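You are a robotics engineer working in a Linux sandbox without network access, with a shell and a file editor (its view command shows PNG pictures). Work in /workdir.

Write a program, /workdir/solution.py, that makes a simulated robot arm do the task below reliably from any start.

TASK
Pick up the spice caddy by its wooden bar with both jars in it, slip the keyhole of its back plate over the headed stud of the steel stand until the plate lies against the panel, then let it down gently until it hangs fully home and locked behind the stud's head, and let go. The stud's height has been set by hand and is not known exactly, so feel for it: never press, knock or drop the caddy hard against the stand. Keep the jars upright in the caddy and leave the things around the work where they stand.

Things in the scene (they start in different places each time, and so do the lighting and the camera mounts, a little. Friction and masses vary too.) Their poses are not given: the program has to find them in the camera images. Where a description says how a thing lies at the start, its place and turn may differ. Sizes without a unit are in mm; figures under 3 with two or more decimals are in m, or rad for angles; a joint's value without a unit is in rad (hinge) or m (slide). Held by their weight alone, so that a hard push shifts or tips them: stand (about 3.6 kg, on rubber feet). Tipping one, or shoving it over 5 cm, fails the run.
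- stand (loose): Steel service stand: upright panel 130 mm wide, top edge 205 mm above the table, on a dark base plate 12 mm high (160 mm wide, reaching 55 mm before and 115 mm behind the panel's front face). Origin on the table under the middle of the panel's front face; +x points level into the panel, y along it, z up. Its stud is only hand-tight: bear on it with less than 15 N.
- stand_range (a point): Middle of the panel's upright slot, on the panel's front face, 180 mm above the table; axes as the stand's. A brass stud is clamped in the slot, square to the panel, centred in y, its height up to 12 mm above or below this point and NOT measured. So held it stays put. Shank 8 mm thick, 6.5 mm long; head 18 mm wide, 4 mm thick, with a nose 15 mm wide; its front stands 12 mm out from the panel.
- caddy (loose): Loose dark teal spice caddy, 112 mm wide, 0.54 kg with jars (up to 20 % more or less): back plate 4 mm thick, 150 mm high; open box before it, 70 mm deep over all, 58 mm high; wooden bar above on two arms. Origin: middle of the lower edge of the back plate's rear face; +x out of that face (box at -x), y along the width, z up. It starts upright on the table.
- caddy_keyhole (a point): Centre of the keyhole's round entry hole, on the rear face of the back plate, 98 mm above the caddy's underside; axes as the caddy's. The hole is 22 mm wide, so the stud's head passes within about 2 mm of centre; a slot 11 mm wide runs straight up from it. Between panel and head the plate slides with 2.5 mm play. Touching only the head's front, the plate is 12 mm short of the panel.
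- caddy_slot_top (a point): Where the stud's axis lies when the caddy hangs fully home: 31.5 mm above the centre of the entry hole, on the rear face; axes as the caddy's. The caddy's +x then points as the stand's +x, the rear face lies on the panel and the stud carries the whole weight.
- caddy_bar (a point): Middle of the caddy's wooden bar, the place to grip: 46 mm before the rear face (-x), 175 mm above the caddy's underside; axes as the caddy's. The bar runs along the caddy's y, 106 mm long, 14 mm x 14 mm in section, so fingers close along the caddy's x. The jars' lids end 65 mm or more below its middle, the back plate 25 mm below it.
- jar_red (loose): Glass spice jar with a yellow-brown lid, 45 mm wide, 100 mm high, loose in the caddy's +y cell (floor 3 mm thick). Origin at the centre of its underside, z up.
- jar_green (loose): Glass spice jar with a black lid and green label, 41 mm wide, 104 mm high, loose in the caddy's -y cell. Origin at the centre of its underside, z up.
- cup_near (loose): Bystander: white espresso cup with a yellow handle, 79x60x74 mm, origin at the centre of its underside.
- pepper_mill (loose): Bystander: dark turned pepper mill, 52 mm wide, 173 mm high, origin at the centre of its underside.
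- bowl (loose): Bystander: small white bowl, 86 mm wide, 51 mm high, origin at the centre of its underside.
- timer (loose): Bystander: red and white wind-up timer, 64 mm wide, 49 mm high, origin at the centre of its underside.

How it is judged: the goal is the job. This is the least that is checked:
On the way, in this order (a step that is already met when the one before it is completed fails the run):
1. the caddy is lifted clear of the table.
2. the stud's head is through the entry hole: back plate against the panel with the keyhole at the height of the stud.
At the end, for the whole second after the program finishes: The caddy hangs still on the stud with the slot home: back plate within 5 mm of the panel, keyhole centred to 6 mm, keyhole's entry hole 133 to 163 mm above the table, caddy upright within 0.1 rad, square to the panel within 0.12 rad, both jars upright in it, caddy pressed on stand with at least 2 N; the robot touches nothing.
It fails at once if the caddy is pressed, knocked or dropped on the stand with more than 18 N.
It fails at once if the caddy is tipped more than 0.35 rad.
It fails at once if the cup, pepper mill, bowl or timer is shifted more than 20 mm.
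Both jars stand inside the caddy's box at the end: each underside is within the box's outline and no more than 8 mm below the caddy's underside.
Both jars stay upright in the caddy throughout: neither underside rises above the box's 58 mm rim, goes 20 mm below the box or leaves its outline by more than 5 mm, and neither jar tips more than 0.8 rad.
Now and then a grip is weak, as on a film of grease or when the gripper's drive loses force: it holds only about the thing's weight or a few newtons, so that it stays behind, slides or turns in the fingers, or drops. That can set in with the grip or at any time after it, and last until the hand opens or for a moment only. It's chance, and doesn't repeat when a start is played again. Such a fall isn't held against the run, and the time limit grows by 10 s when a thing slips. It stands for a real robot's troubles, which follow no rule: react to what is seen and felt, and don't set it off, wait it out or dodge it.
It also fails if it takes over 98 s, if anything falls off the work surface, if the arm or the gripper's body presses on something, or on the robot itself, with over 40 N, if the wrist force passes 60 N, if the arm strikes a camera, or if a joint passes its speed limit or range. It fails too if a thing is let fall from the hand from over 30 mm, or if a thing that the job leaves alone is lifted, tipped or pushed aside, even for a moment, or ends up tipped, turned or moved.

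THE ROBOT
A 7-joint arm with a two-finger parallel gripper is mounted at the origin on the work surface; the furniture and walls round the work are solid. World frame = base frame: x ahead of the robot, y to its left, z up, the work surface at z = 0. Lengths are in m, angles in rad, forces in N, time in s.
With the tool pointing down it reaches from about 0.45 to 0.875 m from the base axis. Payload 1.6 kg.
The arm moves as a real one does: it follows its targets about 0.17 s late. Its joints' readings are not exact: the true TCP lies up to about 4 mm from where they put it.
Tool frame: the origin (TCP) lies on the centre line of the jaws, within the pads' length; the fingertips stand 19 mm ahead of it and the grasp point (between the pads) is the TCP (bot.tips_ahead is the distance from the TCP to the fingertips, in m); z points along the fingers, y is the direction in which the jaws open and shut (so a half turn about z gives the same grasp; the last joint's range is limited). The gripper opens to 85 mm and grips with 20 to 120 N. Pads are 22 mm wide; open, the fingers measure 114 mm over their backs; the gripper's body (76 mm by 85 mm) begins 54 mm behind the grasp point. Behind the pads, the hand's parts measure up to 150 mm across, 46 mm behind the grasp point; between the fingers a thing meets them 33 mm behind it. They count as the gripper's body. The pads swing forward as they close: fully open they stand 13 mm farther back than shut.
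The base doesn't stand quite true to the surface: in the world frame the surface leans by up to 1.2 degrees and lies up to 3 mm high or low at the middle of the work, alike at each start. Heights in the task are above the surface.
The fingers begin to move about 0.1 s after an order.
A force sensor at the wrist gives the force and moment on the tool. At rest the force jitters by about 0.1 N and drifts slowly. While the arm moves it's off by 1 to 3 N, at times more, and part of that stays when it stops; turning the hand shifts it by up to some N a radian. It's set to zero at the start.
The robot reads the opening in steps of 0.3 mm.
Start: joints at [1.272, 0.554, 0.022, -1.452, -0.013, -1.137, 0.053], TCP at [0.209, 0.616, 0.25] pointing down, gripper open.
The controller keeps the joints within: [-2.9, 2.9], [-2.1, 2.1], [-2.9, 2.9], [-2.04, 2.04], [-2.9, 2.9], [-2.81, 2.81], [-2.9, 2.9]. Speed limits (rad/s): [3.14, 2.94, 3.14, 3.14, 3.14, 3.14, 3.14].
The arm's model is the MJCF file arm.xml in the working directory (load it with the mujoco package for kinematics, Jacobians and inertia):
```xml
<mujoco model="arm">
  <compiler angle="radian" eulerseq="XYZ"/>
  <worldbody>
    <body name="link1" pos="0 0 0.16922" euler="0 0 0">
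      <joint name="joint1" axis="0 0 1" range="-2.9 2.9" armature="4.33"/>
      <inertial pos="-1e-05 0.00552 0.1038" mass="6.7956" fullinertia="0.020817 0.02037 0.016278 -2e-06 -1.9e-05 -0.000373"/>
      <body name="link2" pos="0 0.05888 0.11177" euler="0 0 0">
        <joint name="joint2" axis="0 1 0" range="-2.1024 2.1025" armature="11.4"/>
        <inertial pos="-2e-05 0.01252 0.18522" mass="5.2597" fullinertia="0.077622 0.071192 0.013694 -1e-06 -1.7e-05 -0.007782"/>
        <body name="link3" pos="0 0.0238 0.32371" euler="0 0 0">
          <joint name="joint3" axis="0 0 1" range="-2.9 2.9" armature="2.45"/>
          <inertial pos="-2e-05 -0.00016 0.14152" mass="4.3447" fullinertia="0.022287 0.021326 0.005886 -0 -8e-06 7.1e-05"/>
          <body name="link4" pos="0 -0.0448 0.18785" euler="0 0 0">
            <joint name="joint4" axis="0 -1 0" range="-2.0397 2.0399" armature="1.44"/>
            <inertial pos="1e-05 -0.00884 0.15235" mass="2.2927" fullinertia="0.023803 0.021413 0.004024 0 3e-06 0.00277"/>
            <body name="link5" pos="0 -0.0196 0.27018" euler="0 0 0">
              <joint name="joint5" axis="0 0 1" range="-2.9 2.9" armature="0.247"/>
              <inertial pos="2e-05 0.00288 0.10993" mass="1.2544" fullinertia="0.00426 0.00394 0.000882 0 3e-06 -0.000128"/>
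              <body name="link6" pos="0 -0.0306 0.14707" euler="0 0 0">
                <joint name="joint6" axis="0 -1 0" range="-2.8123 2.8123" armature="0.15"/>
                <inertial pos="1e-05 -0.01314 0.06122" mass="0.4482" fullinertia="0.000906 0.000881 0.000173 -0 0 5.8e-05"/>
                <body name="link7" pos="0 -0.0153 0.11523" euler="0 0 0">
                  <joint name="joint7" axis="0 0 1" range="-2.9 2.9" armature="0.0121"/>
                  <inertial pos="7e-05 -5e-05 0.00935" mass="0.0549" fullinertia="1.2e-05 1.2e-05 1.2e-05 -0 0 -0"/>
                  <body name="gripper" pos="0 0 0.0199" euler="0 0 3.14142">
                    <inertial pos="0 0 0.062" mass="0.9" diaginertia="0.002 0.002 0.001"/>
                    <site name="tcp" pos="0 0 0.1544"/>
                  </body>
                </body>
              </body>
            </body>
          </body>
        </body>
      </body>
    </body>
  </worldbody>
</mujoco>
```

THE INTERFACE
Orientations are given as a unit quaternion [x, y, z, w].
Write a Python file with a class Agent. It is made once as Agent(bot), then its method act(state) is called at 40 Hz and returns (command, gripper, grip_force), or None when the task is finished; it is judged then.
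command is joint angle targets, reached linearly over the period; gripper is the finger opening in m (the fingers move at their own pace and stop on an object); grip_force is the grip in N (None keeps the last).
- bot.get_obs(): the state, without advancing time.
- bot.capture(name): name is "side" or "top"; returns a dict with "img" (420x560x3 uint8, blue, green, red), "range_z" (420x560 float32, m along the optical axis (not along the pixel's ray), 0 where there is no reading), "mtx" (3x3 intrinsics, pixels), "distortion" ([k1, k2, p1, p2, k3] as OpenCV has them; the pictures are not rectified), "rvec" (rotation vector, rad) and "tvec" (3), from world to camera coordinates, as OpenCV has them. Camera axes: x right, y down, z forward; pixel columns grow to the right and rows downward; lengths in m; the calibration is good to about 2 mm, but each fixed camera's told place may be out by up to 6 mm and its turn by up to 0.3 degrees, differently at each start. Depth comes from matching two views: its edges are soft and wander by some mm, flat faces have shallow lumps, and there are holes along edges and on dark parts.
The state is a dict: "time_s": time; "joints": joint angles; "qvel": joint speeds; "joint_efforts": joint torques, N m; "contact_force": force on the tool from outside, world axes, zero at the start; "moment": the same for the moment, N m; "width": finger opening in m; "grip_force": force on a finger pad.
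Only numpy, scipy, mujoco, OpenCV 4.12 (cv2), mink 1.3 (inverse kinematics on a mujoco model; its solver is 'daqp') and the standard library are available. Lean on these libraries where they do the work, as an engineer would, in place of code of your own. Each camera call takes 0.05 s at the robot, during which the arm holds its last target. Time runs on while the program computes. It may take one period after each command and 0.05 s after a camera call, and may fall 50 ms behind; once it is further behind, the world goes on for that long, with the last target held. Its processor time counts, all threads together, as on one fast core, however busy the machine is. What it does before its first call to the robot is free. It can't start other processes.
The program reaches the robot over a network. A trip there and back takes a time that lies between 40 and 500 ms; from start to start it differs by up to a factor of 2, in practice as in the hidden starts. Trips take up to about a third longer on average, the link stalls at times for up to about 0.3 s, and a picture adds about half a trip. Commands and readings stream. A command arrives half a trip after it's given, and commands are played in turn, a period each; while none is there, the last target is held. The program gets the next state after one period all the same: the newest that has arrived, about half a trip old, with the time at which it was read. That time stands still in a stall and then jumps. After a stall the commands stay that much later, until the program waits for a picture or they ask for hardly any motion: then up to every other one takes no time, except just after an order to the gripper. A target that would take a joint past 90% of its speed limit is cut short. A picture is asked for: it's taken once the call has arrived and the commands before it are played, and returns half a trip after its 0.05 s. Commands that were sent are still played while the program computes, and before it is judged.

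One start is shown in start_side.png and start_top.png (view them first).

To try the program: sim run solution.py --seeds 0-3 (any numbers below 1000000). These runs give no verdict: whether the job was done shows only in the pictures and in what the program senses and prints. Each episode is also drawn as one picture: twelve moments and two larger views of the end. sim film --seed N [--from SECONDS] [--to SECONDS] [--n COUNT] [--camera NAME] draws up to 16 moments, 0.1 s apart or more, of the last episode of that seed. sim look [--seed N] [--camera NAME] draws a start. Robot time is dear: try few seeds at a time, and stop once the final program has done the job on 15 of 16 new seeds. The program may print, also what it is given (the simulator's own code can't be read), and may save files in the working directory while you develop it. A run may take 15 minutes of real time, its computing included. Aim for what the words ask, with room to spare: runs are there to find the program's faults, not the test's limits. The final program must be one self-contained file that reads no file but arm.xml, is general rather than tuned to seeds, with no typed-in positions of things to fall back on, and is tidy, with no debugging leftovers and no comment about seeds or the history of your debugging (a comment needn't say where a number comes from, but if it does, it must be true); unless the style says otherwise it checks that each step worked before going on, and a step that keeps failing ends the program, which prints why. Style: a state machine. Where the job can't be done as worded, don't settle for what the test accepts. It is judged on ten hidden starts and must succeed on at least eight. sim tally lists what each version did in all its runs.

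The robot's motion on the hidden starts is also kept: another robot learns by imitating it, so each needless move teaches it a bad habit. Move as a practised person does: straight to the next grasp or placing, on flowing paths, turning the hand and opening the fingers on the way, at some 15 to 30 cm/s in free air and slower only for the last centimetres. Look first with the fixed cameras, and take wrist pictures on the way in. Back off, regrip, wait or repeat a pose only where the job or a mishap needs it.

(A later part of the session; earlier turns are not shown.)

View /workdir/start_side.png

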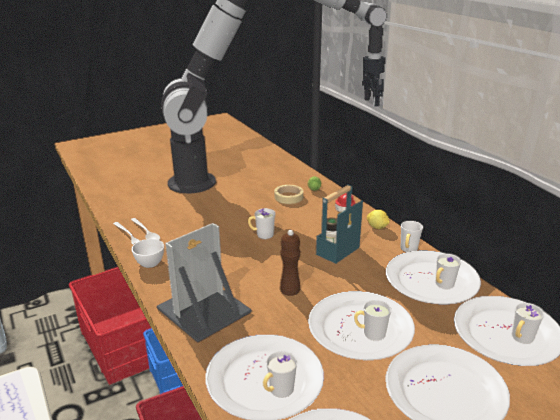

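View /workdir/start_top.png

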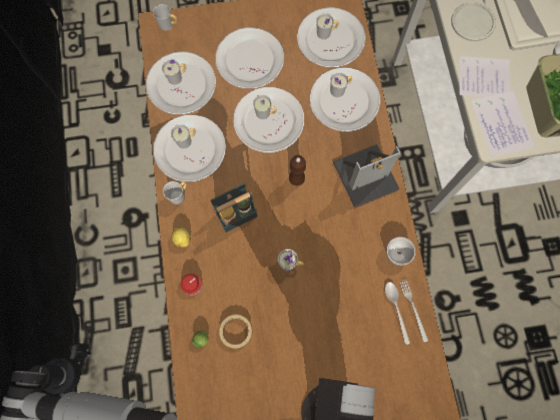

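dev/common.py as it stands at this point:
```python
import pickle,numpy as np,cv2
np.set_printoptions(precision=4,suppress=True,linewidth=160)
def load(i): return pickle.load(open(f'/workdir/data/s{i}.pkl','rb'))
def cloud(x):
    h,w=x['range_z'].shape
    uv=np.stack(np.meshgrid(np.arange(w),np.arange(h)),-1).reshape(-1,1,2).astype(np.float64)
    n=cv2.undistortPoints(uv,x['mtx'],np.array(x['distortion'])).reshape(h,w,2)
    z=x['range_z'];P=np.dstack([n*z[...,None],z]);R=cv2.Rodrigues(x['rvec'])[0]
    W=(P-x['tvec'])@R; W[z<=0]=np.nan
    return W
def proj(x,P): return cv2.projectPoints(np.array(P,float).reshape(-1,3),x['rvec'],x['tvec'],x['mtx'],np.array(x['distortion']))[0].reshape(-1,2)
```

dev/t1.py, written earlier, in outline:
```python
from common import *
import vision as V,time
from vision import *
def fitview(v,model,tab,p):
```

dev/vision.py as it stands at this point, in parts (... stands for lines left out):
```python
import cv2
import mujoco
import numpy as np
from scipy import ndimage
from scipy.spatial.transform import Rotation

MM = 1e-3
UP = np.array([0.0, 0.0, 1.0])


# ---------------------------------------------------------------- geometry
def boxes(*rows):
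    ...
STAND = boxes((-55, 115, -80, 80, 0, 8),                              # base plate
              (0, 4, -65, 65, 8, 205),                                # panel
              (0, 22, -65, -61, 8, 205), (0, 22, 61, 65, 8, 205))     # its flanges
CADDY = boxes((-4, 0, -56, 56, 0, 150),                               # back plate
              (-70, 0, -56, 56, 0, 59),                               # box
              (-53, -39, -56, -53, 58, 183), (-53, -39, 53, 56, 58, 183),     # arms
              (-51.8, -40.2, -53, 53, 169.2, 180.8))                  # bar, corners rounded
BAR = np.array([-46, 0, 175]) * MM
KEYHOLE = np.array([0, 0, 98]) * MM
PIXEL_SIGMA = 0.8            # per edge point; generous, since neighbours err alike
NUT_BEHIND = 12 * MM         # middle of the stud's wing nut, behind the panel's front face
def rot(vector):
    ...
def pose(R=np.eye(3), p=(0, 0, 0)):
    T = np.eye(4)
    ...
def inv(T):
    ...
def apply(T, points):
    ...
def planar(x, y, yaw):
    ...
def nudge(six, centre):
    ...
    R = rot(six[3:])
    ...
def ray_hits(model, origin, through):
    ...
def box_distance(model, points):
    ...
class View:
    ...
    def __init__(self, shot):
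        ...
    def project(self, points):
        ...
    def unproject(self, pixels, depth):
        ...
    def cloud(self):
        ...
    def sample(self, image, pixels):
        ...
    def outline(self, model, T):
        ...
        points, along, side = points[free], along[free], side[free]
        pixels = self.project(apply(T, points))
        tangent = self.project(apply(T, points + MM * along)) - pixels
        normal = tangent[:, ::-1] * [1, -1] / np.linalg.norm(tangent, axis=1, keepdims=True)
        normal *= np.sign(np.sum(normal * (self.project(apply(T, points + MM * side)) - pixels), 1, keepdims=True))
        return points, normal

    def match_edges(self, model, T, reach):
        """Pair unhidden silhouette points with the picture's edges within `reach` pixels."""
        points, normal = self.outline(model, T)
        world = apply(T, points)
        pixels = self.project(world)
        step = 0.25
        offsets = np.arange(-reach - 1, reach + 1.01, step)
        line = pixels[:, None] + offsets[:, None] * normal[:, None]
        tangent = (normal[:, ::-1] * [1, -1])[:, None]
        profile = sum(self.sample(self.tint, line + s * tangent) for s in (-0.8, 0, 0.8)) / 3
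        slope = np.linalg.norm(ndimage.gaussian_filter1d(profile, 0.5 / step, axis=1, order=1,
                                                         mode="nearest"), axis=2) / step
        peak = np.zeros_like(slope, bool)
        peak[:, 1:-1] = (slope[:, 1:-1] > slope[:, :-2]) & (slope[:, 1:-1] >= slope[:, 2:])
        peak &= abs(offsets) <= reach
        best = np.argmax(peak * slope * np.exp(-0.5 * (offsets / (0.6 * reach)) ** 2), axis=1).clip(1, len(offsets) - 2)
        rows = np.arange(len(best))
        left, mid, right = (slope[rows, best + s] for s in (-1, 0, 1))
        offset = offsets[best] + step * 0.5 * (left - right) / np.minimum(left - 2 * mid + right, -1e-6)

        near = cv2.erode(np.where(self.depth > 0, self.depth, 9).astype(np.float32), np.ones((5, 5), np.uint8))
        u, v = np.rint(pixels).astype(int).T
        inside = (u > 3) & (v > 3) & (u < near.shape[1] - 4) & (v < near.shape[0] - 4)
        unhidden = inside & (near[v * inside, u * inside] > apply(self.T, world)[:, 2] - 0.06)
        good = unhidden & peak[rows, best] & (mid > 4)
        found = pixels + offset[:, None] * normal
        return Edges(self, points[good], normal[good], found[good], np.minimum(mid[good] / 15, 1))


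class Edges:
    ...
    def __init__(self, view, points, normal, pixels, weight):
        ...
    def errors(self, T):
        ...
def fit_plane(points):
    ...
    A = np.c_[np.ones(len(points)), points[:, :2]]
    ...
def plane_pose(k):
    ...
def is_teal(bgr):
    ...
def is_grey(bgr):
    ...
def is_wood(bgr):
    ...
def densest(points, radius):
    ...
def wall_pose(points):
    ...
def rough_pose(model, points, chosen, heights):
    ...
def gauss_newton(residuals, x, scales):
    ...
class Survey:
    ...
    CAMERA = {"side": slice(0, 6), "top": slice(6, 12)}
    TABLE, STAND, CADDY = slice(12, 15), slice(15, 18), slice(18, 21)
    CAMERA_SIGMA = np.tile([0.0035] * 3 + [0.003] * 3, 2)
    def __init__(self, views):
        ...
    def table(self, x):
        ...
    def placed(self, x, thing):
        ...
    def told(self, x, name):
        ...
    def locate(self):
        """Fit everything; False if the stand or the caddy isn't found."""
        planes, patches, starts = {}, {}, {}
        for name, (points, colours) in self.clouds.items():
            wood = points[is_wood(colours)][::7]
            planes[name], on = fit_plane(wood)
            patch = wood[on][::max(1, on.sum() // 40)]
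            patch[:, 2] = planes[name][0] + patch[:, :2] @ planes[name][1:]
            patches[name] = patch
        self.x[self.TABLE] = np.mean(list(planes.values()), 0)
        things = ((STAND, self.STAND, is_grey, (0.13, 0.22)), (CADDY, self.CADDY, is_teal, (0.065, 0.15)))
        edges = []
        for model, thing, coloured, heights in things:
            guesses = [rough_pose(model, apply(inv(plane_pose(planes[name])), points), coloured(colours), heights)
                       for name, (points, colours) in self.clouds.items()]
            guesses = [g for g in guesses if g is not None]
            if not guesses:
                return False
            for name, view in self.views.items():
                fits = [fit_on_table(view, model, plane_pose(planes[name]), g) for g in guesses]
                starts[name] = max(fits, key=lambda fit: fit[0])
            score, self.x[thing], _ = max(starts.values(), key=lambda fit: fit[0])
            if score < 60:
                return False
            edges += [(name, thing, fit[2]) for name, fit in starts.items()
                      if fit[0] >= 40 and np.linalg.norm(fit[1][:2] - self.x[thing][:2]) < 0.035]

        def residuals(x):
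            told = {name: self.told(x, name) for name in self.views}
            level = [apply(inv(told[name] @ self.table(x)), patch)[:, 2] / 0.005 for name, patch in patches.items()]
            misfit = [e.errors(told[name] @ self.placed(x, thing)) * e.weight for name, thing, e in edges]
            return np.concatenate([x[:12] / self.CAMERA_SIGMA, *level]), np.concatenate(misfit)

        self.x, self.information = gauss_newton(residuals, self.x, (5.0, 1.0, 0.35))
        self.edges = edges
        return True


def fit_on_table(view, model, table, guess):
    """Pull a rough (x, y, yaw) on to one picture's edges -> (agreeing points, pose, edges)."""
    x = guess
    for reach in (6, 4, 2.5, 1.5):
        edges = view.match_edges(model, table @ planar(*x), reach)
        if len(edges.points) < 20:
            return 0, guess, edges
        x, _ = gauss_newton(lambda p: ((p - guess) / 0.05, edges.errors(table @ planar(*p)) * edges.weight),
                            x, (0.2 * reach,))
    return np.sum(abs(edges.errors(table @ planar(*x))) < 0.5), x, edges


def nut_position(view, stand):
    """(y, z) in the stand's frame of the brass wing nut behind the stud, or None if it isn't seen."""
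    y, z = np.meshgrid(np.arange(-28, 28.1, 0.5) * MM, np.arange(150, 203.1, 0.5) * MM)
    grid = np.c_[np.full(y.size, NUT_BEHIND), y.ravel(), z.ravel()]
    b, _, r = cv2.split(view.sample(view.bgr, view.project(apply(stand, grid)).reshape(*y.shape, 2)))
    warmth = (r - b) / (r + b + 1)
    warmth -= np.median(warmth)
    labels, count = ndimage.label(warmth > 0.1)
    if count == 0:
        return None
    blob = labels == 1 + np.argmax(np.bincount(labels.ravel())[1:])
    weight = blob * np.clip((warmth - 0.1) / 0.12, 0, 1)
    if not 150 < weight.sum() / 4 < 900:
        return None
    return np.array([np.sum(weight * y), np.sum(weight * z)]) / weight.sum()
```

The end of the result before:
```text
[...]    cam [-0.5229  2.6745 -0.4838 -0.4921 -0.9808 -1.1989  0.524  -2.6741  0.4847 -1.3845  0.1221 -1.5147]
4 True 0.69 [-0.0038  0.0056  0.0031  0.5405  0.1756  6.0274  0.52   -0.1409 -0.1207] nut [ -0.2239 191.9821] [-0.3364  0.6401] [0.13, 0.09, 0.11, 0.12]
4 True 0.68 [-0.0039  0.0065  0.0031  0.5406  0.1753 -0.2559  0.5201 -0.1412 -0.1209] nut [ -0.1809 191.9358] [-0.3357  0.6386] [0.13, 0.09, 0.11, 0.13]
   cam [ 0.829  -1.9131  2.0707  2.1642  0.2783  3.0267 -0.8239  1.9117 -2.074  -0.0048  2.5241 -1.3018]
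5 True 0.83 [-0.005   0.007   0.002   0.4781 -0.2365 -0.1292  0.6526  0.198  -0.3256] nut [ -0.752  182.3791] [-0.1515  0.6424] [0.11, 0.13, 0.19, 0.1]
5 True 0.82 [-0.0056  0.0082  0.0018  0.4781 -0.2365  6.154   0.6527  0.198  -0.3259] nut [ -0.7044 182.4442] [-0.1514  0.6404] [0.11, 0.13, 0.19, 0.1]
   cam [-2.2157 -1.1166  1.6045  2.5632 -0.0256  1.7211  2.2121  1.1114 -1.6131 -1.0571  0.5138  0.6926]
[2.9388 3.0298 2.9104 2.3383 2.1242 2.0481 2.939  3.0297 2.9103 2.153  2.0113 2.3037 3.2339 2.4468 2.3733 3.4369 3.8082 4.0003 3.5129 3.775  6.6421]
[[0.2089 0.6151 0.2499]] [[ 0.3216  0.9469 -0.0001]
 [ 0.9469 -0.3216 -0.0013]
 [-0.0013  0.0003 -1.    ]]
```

```bash
cd /workdir; python - <<'E'
s=open('dev/vision.py').read()
s=s.replace("import mujoco\n","import mink\nimport mujoco\n").replace("from scipy.spatial.transform import Rotation","from scipy.interpolate import BSpline\nfrom scipy.spatial.transform import Rotation")
s=s.replace('''        self.edges = edges
        return True
''','''        self.edges = edges
        self.stand, self.caddy = self.placed(self.x, self.STAND), self.placed(self.x, self.CADDY)
        nut = nut_position(self.views["side"], self.told(self.x, "side") @ self.stand)
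        self.stud_seen = nut is not None
        self.stud = np.array([0, 0, nut[1] if self.stud_seen else 0.180])
        return True

    def obstacles(self):
        """World points of all that rises from the table, bar the caddy."""
        points = np.vstack([points for points, _ in self.clouds.values()])
        points = points[apply(inv(self.table(self.x)), points)[:, 2] > 0.02]
        points = points[box_distance(CADDY_BULK, apply(inv(self.caddy), points)) > 0.022]
        _, first, count = np.unique(np.floor(points / 0.012).astype(int), axis=0, return_index=True, return_counts=True)
        return points[first[count >= 4]]

    def sight_held(self, view, grasp, hand):
        """Where the side view shows the caddy that was gripped at hand pose `grasp`, now at `hand`."""
        def held(x):
            bar = apply(inv(grasp) @ self.placed(x, self.CADDY), BAR) * [1, 0, 1]
            turn = grasp[:3, :3].T @ self.caddy[:3, :3]
            return hand @ pose(turn, bar - turn @ BAR) @ nudge(x[21:], BAR)

        def residuals(x):
            return (np.r_[root @ (x[:21] - self.x), x[21:] / sigma],
                    edges.errors(self.told(x, "side") @ held(x)) * edges.weight)

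        root = np.linalg.cholesky(self.information).T
        sigma = np.array([0.0025, 0.0015, 0.0015, 0.01, 0.01, 0.005])
        x = np.r_[self.x, np.zeros(6)]
        for reach in (6, 4, 2.5, 1.5, 1.5):
            told = self.told(x, "side")
            edges = view.match_edges(CADDY, told @ held(x), reach, (STAND, told @ self.placed(x, self.STAND)))
            x, information = gauss_newton(residuals, x, (0.2 * reach,))
        self.dbg = edges, self.told(x, "side") @ held(x), x
        return inv(self.placed(x, self.STAND)) @ held(x)
''')
s=s.replace("def match_edges(self, model, T, reach):","def match_edges(self, model, T, reach, screen=None):")
s=s.replace('''        good = unhidden &''','''        if screen is not None:
            to_screen = inv(screen[1])
            grown = screen[0] + np.array([[-4 * MM], [4 * MM]])
            unhidden &= ray_hits(grown, apply(to_screen, self.centre), apply(to_screen, world)) > 1
        good = unhidden &''')
s=s.replace("BAR = np","CADDY_BULK = boxes((-70, 0, -56, 56, 0, 185))\nBAR = np")
s+='''

# ---------------------------------------------------------------- motion

DT = 0.025


class Arm:
    """Kinematics of the arm."""

    def __init__(self, joints):
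        self.model = mujoco.MjModel.from_xml_path("arm.xml")
        self.data = mujoco.MjData(self.model)
        self.configuration = mink.Configuration(self.model, np.array(joints))
        self.hand_task = mink.FrameTask("tcp", "site", position_cost=1.0, orientation_cost=0.5)
        self.elbow_task = mink.PostureTask(self.model, cost=[0, 0, 0.01, 0, 0, 0, 0])
        self.elbow_task.set_target(np.array(joints))
        self.limits = [mink.ConfigurationLimit(self.model, min_distance_from_limits=0.005)]

    def hand(self, joints):
        self.data.qpos[:] = joints
        mujoco.mj_kinematics(self.model, self.data)
        return pose(self.data.site_xmat[0].reshape(3, 3), self.data.site_xpos[0])

    def joints(self, hand):
        """Joint angles for a hand pose near the last one asked for."""
        self.hand_task.set_target(mink.SE3.from_matrix(hand))
        for _ in range(2):
            speed = mink.solve_ik(self.configuration, [self.hand_task, self.elbow_task], DT, "daqp",
                                  damping=1e-6, limits=self.limits)
            self.configuration.integrate_inplace(speed, DT)
        return self.configuration.q


def curve(corners, count=200):
    """A flowing path from the first corner to the last that rounds off the others."""
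    degree = min(2, len(corners) - 1)
    knots = np.r_[[0] * degree, np.linspace(0, 1, len(corners) - degree + 1), [1] * degree]
    return BSpline(knots, np.array(corners), degree)(np.linspace(0, 1, count))


def arc_length(points):
    return np.r_[0, np.cumsum(np.linalg.norm(np.diff(points, axis=0), axis=1) + 1e-9)]


def poses_along(points, first, last, turning=(0.0, 1.0)):
    """Poses at the points, turning from `first` to `last` between two shares of the way."""
    s = arc_length(points)
    share = np.clip((s / s[-1] - turning[0]) / (turning[1] - turning[0]), 0, 1)
    turn = Rotation.from_matrix(last[:3, :3] @ first[:3, :3].T).as_rotvec()
    poses = np.tile(np.eye(4), (len(points), 1, 1))
    poses[:, :3, :3] = Rotation.from_rotvec(np.outer(share ** 2 * (3 - 2 * share), turn)).as_matrix() @ first[:3, :3]
    poses[:, :3, 3] = points
    return poses


def timed(path, speed, accel, end_speed):
    """Points of a path, one a period: from rest to rest, slower in bends and near the end."""
    s = arc_length(path)
    ds = np.diff(s)
    bend = np.linalg.norm(np.gradient(np.gradient(path, s, axis=0), s, axis=0), axis=1)
    v = np.minimum(np.minimum(speed, np.sqrt(accel / (bend + 1e-6))), end_speed + 3 * (s[-1] - s))
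    v[0] = v[-1] = 0
    for i in range(len(ds)):
        v[i + 1] = min(v[i + 1], np.sqrt(v[i] ** 2 + 2 * accel * ds[i]))
    for i in reversed(range(len(ds))):
        v[i] = min(v[i], np.sqrt(v[i + 1] ** 2 + 2 * accel * ds[i]))
    t = np.r_[0, np.cumsum(2 * ds / (v[1:] + v[:-1]))]
    way = np.interp(np.arange(-3 * DT, t[-1] + 4 * DT, DT), t, s)
    way = ndimage.uniform_filter1d(way, 7, mode="nearest")
    return np.column_stack([np.interp(way, s, axis) for axis in path.T])


def carry_route(start, goal, obstacles):
    """Corners of a short path for the hand that keeps the held caddy clear of the obstacles.
    `start` and `goal` are poses of the caddy; the corners are places of its bar."""
    a, b = apply(start, BAR), apply(goal, BAR)
    inward = goal[:3, 0]
    across = np.cross(UP, b - a)
    across /= np.linalg.norm(across) + 1e-9
    routes = []
    for rise in (0, 0.025, 0.05, 0.1, 0.16):
        level = max(a[2], b[2]) + rise
        lifted, before = np.r_[a[:2], level], np.r_[(b - 0.03 * inward)[:2], level]
        for swerve in np.arange(-0.15, 0.16, 0.03):
            via = (lifted + before) / 2 + swerve * across
            corners = [a, a + min(0.02, level - a[2]) * UP, lifted, via, before, b]
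            routes.append((arc_length(curve(corners, 30))[-1] + rise, corners))
    for _, corners in sorted(routes, key=lambda route: route[0]):
        poses = poses_along(curve(corners, 41), start, goal, CARRY_TURN) @ pose(p=-BAR)
        for i, T in enumerate(poses):
            gap = box_distance(CADDY_BULK, apply(inv(T), obstacles)).min()
            if i == 0:
                first_gap = gap
            margin = min(0.028, first_gap - 0.003 + 0.002 * i, 0.006 + 0.003 * (len(poses) - 1 - i))
            if gap < margin:
                break
        else:
            return corners
    return None


CARRY_TURN = (0.15, 0.9)
'''
open('dev/vision.py','w').write(s)
E
cat > dev/exp1_tail.py <<'E'
import pickle
class Agent:
    def __init__(s,bot):
        s.bot=bot;s.run=None;s.opening=.085;s.grip=70;s.log=[];s.tag='';s.shots={}
    def act(s,st):
        s.st=st
        if s.run is None:
            s.arm=Arm(st['joints']);s.target=s.arm.hand(st['joints']);s.run=s.main()
        s.hand=s.arm.hand(st['joints'])
        try: next(s.run)
        except StopIteration:
            pickle.dump((s.log,s.shots),open('/workdir/data/exp.pkl','wb'));return None
        s.log.append(dict(st,tag=s.tag,target=s.target.copy(),hand=s.hand))
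        return s.arm.joints(s.target),s.opening,s.grip
    def go(s,corners,goal,speed=.28,accel=.7,end=.05,turning=(0,.85)):
        for T in poses_along(timed(curve(corners),speed,accel,end),s.target,goal,turning):
            s.target=T;yield
    def wait(s,t):
        for _ in range(int(t/DT)): yield
    def push(s,d,v,dist,lim):
        f0=s.st['contact_force']
        for _ in range(int(dist/v/DT)):
            if -(s.st['contact_force']-f0)@d>lim: print('contact');break
            s.target=pose(p=d*v*DT)@s.target;yield
    def main(s):
        for c in('side','top'): s.shots[c+'0']=s.bot.capture(c)
        S=Survey({c:View(s.shots[c+'0']) for c in('side','top')});assert S.locate()
        R=S.caddy[:3,:3];g=pose(np.c_[R[:,1],R[:,0],-R[:,2]],apply(S.caddy,BAR-[0,0,.003]))
        a=s.target[:3,3];b=g[:3,3];up=R[:,2];s.opening=.05;s.tag='reach'
        mid=(a+b)/2;mid[2]=.29;mid[:2]*=max(1,.56/np.linalg.norm(mid[:2]))
        yield from s.go([a,mid,b+.115*up,b+.02*up,b],g)
        yield from s.wait(.2);s.tag='close';s.opening=0
        yield from s.wait(1.2);grasp=s.hand;s.shots['grasp']=grasp
        goal=S.stand@pose(p=S.stud-KEYHOLE-[.032,0,0])
        c=carry_route(S.caddy,goal,S.obstacles());print(np.round(c,3));s.tag='carry'
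        inh=inv(g)@S.caddy
        yield from s.go([p+b-c[0] for p in c],goal@inv(inh),speed=.22,accel=.5,turning=CARRY_TURN)
        s.tag='look';yield from s.wait(.8)
        for c in('side','top'): s.shots[c+'1']=s.bot.capture(c)
        s.shots['hand']=s.hand
        rel=S.sight_held(View(s.shots['side1']),grasp,s.hand)
        print('key-stud',(apply(rel,KEYHOLE)-S.stud)*1e3,Rotation.from_matrix(rel[:3,:3]).as_rotvec(),S.dbg[2][21:])
        want=pose(rot([0,.012,0]),S.stud-[.02,0,0])@pose(p=-KEYHOLE)
        T=S.stand@want@inv(rel)@inv(S.stand)@s.target;s.shots['stand']=S.stand;s.shots['key']=inv(s.hand)@S.stand@rel@pose(p=KEYHOLE);s.shots['stud']=S.stud
        s.tag='near';yield from s.go([s.target[:3,3],T[:3,3]],T,speed=.04,accel=.2)
        yield from s.wait(.5);X,Y,Z=S.stand[:3,:3].T
        s.tag='in';yield from s.push(X,.003,.03,3);yield from s.wait(1)
        s.shots['side2']=s.bot.capture('side')
        s.tag='back';yield from s.push(-X,.003,.002,30);yield from s.wait(.5)
        for nm,d,l in(('y+',Y,.005),('y-',-Y,.008),('y0',Y,.003),('down',-Z,.04)):
            s.tag=nm;yield from s.push(d,.002 if nm!='down' else .003,l,4.5);yield from s.wait(.7)
        s.tag='open';s.opening=.04;yield from s.wait(1.5)
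E
cat dev/vision.py dev/exp1_tail.py > dev/exp1.py
cat > dev/t4.py <<'E'
from common import *
from vision import *
import time
for i in range(6):
    d=load(i);S=Survey({c:View(d[c+'0']) for c in('side','top')});S.locate();t=time.time();o=S.obstacles()
    c=carry_route(S.caddy,S.stand@pose(p=S.stud-KEYHOLE-[.032,0,0]),o);print(len(o),time.time()-t,np.array(c))
A=Arm([1.272, 0.554, 0.022, -1.452, -0.013, -1.137, 0.053]);T=A.hand(A.configuration.q);t=time.time()
for P in poses_along(timed(curve([T[:3,3],[.5,.3,.3],[.42,-.2,.22]]),.3,.7,.05),T,T): q=A.joints(P)
print(q,A.hand(q)-P,time.time()-t)
E
OMP_NUM_THREADS=1 python dev/t4.py
```

```text
1462 0.19871973991394043 [[ 0.5738 -0.2071  0.1765]
 [ 0.5738 -0.2071  0.1965]
 [ 0.5738 -0.2071  0.2879]
 [ 0.423  -0.0385  0.2879]
 [ 0.4462  0.1761  0.2879]
 [ 0.4749  0.1674  0.2629]]
1614 0.11028742790222168 [[ 0.6167  0.2474  0.1751]
 [ 0.6167  0.2474  0.1951]
 [ 0.6167  0.2474  0.2557]
 [ 0.517   0.0236  0.2557]
 [ 0.5365 -0.2137  0.2557]
 [ 0.5654 -0.2058  0.2557]]
1338 0.19176506996154785 [[ 0.642  -0.1224  0.1764]
 [ 0.642  -0.1224  0.1964]
 [ 0.642  -0.1224  0.29  ]
 [ 0.4394  0.014   0.29  ]
 [ 0.4572  0.2455  0.29  ]
 [ 0.4863  0.2382  0.265 ]]
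1452 0.20110607147216797 [[ 0.5814  0.2191  0.1737]
 [ 0.5814  0.2191  0.1937]
 [ 0.5814  0.2191  0.2887]
 [ 0.519   0.0062  0.2887]
 [ 0.5164 -0.2115  0.2887]
 [ 0.5464 -0.21    0.2637]]
1749 0.15146732330322266 [[ 0.4734 -0.1359  0.1735]
 [ 0.4734 -0.1359  0.1935]
 [ 0.4734 -0.1359  0.2934]
 [ 0.4239  0.0322  0.2934]
 [ 0.4345  0.2021  0.2934]
 [ 0.4635  0.1945  0.2684]]
1460 0.17280888557434082 [[ 0.6078  0.2123  0.1747]
 [ 0.6078  0.2123  0.1947]
 [ 0.6078  0.2123  0.2818]
 [ 0.4343  0.0204  0.2818]
 [ 0.3692 -0.2231  0.2818]
 [ 0.399  -0.227   0.2568]]
[-0.4024  0.2745  0.022  -1.98   -0.0093 -0.8868 -1.6186] [[ 0. -0. -0.  0.]
 [-0. -0. -0.  0.]
 [-0.  0.  0.  0.]
 [ 0.  0.  0.  0.]] 0.1251842975616455
```

```bash
cd /workdir; sim run dev/exp1.py --seeds 3 && cp data/exp.pkl data/exp3.pkl; ls pics; python -c "import matplotlib; print(matplotlib.__version__)"
```

```text
seed 3: ran (46.33 s, 0.17 s of it while the program computed)
  peaks (forces smoothed over 0.04 s; joint_speed as a share of its limit): {'wrist_N': 13.98, 'joint_speed': 0.2}
  printed:
    [[ 0.581  0.219  0.174]
     [ 0.581  0.219  0.194]
     [ 0.581  0.219  0.289]
     [ 0.519  0.006  0.289]
     [ 0.516 -0.212  0.289]
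     [ 0.546 -0.21   0.264]]
    key-stud [-34.97568322   1.64075815   1.11962042] [ 0.00484116  0.00258883 -0.00076976] [-0.00062595  0.0007914   0.00082675  0.00576232  0.00172614 -0.00094731]
    contact
    contact
seed 3 drawn, picture: /workdir/pics/film_7_3.png
1 run
film_7_3.png
Traceback (most recent call last):
  File "<string>", line 1, in <module>
    import matplotlib; print(matplotlib.__version__)
    ^^^^^^^^^^^^^^^^^
ModuleNotFoundError: No module named 'matplotlib'
```

View /workdir/pics/film_7_3.png

```bash
cd /workdir; cat > dev/plot.py <<'E'
from common import *
from vision import *
def plot(panels,tags,fn,W=1800,H=230):
    out=[];n=len(tags)
    for title,Y in panels:
        Y=np.array(Y,float).reshape(n,-1);im=np.full((H,W,3),255,np.uint8);lo,hi=Y.min(),Y.max()+1e-9
        st=10**np.floor(np.log10((hi-lo)/2.5));st*=2 if (hi-lo)/st>12 else 1
        f=lambda y:H-8-(y-lo)/(hi-lo)*(H-24)
        for g in np.arange(np.ceil(lo/st)*st,hi,st):
            cv2.line(im,(0,int(f(g))),(W,int(f(g))),(225,225,225));cv2.putText(im,'%g'%round(g,4),(0,int(f(g))),0,.4,(0,0,0))
        xs=40+np.arange(n)*(W-40)/n
        for i in range(n):
            if i==0 or tags[i]!=tags[i-1]:
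                cv2.line(im,(int(xs[i]),0),(int(xs[i]),H),(170,170,170));cv2.putText(im,tags[i],(int(xs[i])+2,12),0,.45,(0,0,0))
        for y,c in zip(Y.T,[(0,0,255),(0,160,0),(255,0,0),(150,150,255),(130,220,130),(255,190,130)]):
            cv2.polylines(im,[np.c_[xs,f(y)].astype(np.int32)],False,c)
        cv2.putText(im,title,(W-200,30),0,.6,(0,0,0));out.append(im)
    cv2.imwrite(fn,np.vstack(out))
if __name__=='__main__':
    import sys
    log,sh=pickle.load(open(sys.argv[1],'rb'));R=sh['stand'][:3,:3]
    def go(L,fn):
        k=lambda T:(apply(inv(sh['stand'])@T@sh['key'],np.zeros(3))-sh['stud'])*1e3
        plot([('pos',[np.r_[k(l['hand']),k(l['target'])] for l in L]),('cmd-meas',[k(l['target'])-k(l['hand']) for l in L]),('F',[l['contact_force']@R for l in L]),('M',[l['moment']@R for l in L]),('w,g',[[l['width']*1e3,l['grip_force']] for l in L])],[l['tag'] for l in L],fn)
    i=[l['tag'] for l in log].index('near');go(log[:i],'dev/a.png');go(log[i:],'dev/b.png');print(i/40,len(log)/40)
    from t1 import draw
    S=Survey({c:View(sh[c+'0']) for c in('side','top')});S.locate();v=View(sh['side1']);S.sight_held(v,sh['grasp'],sh['hand'])
    e,T,_=S.dbg;a=draw(v,e,T);cv2.imwrite('dev/c.png',np.hstack([cv2.resize(a,(840,840),interpolation=cv2.INTER_CUBIC),cv2.resize(sh['top1']['img'],None,fx=2,fy=2)]))
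E
python dev/plot.py data/exp3.pkl
```

View /workdir/dev/a.png

View /workdir/dev/b.png

View /workdir/dev/c.png

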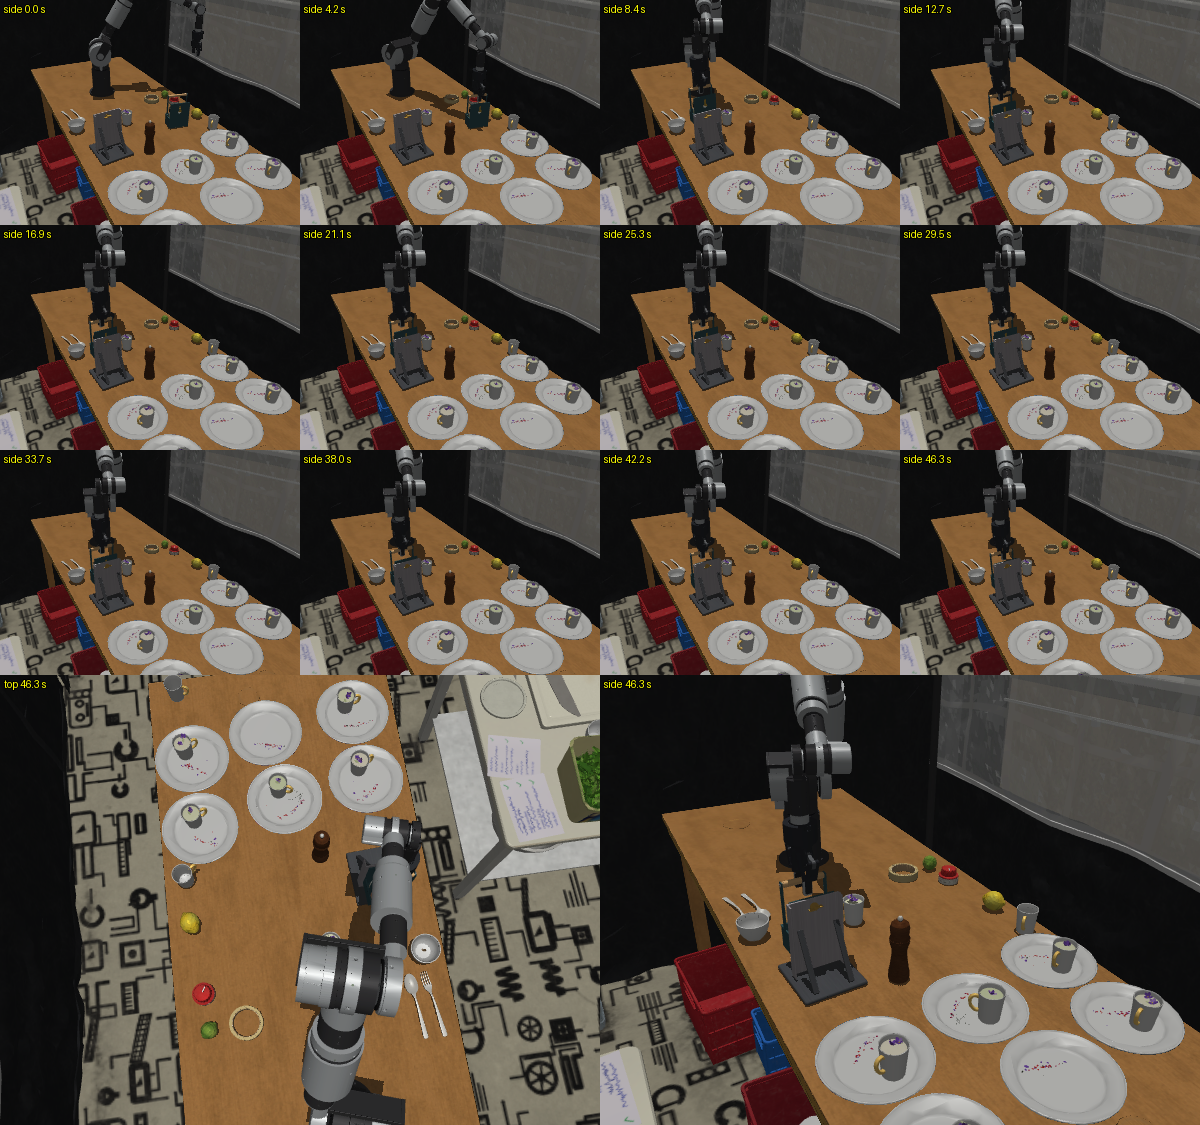

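```text
8.575 43.15
```

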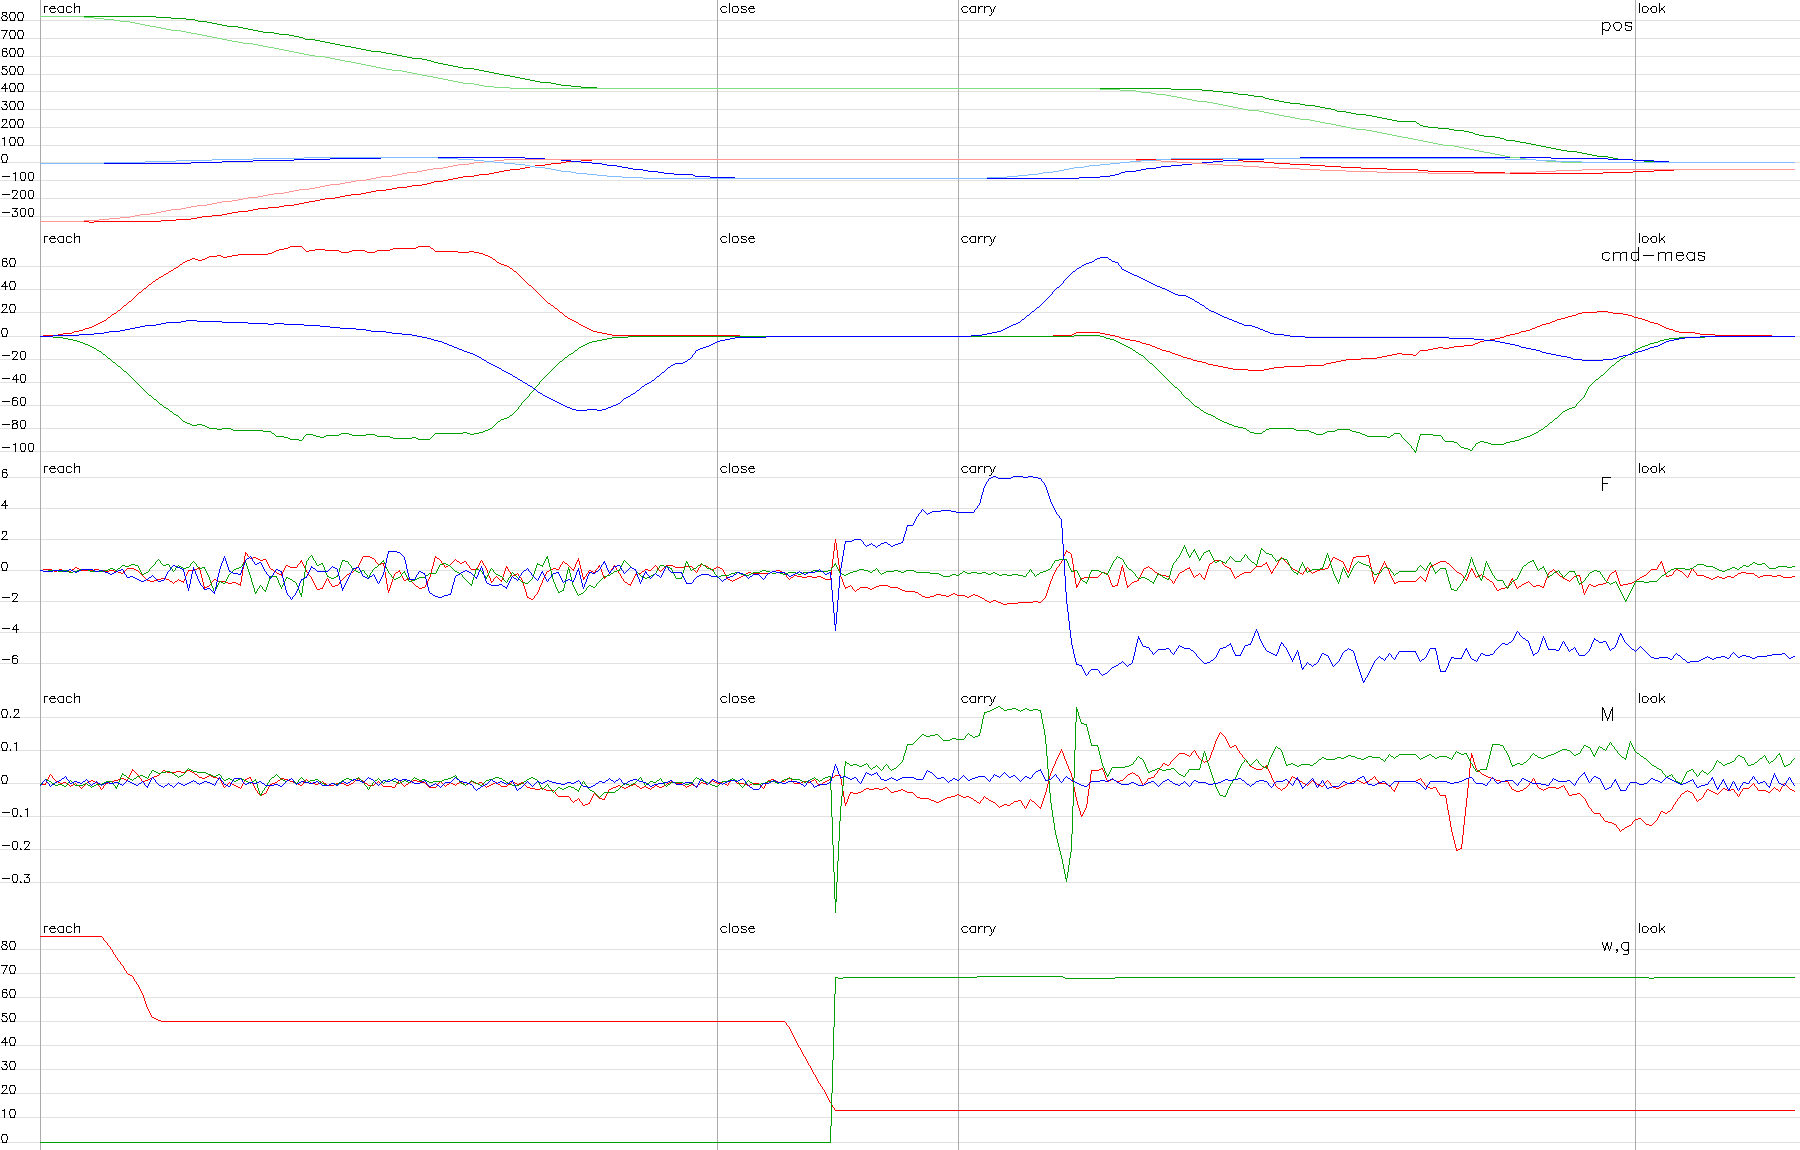

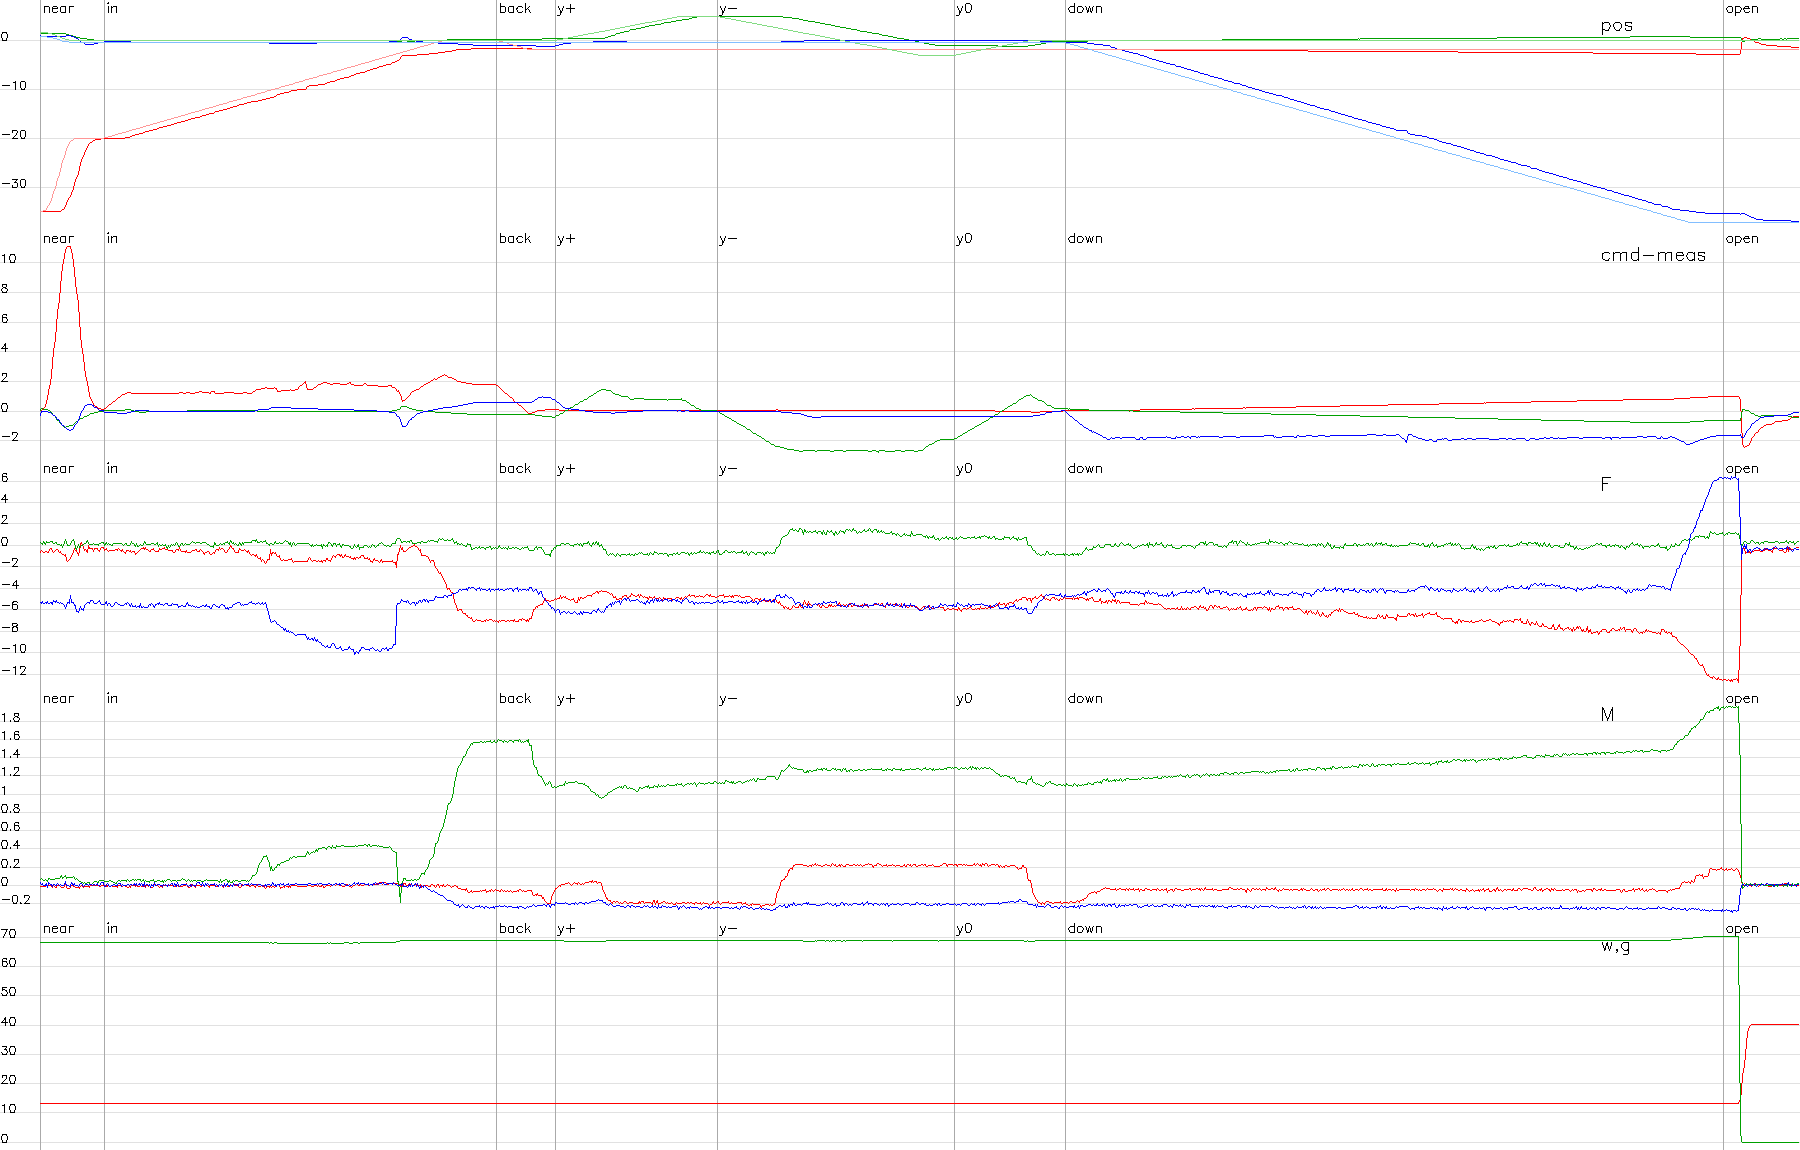

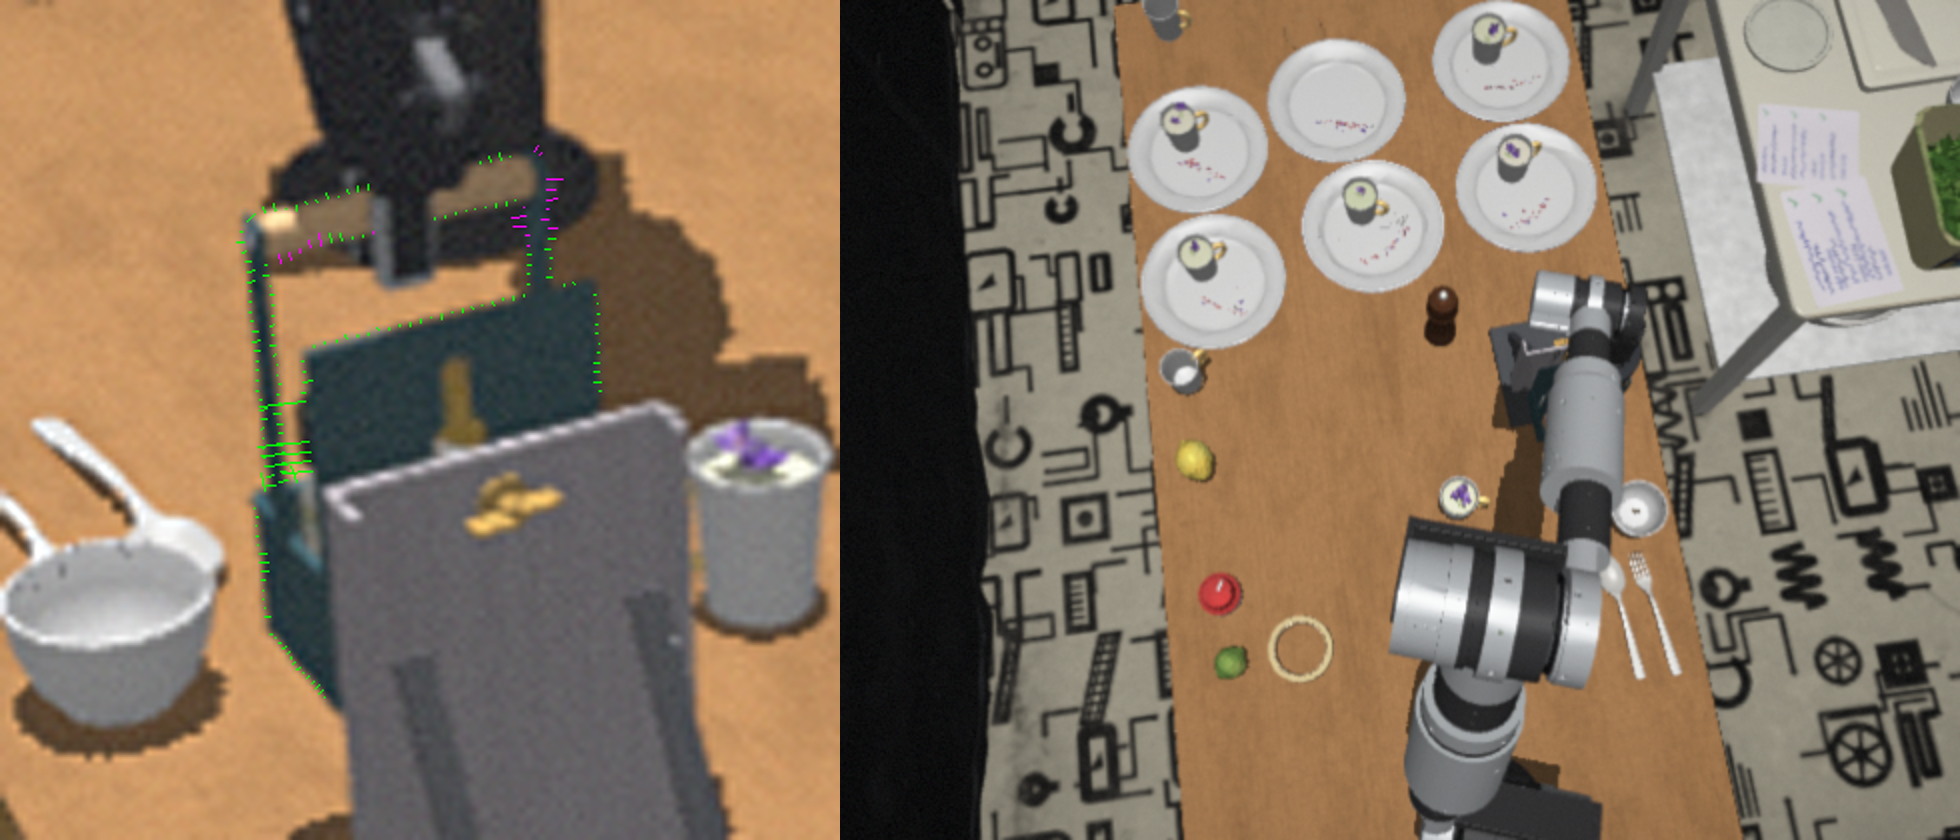

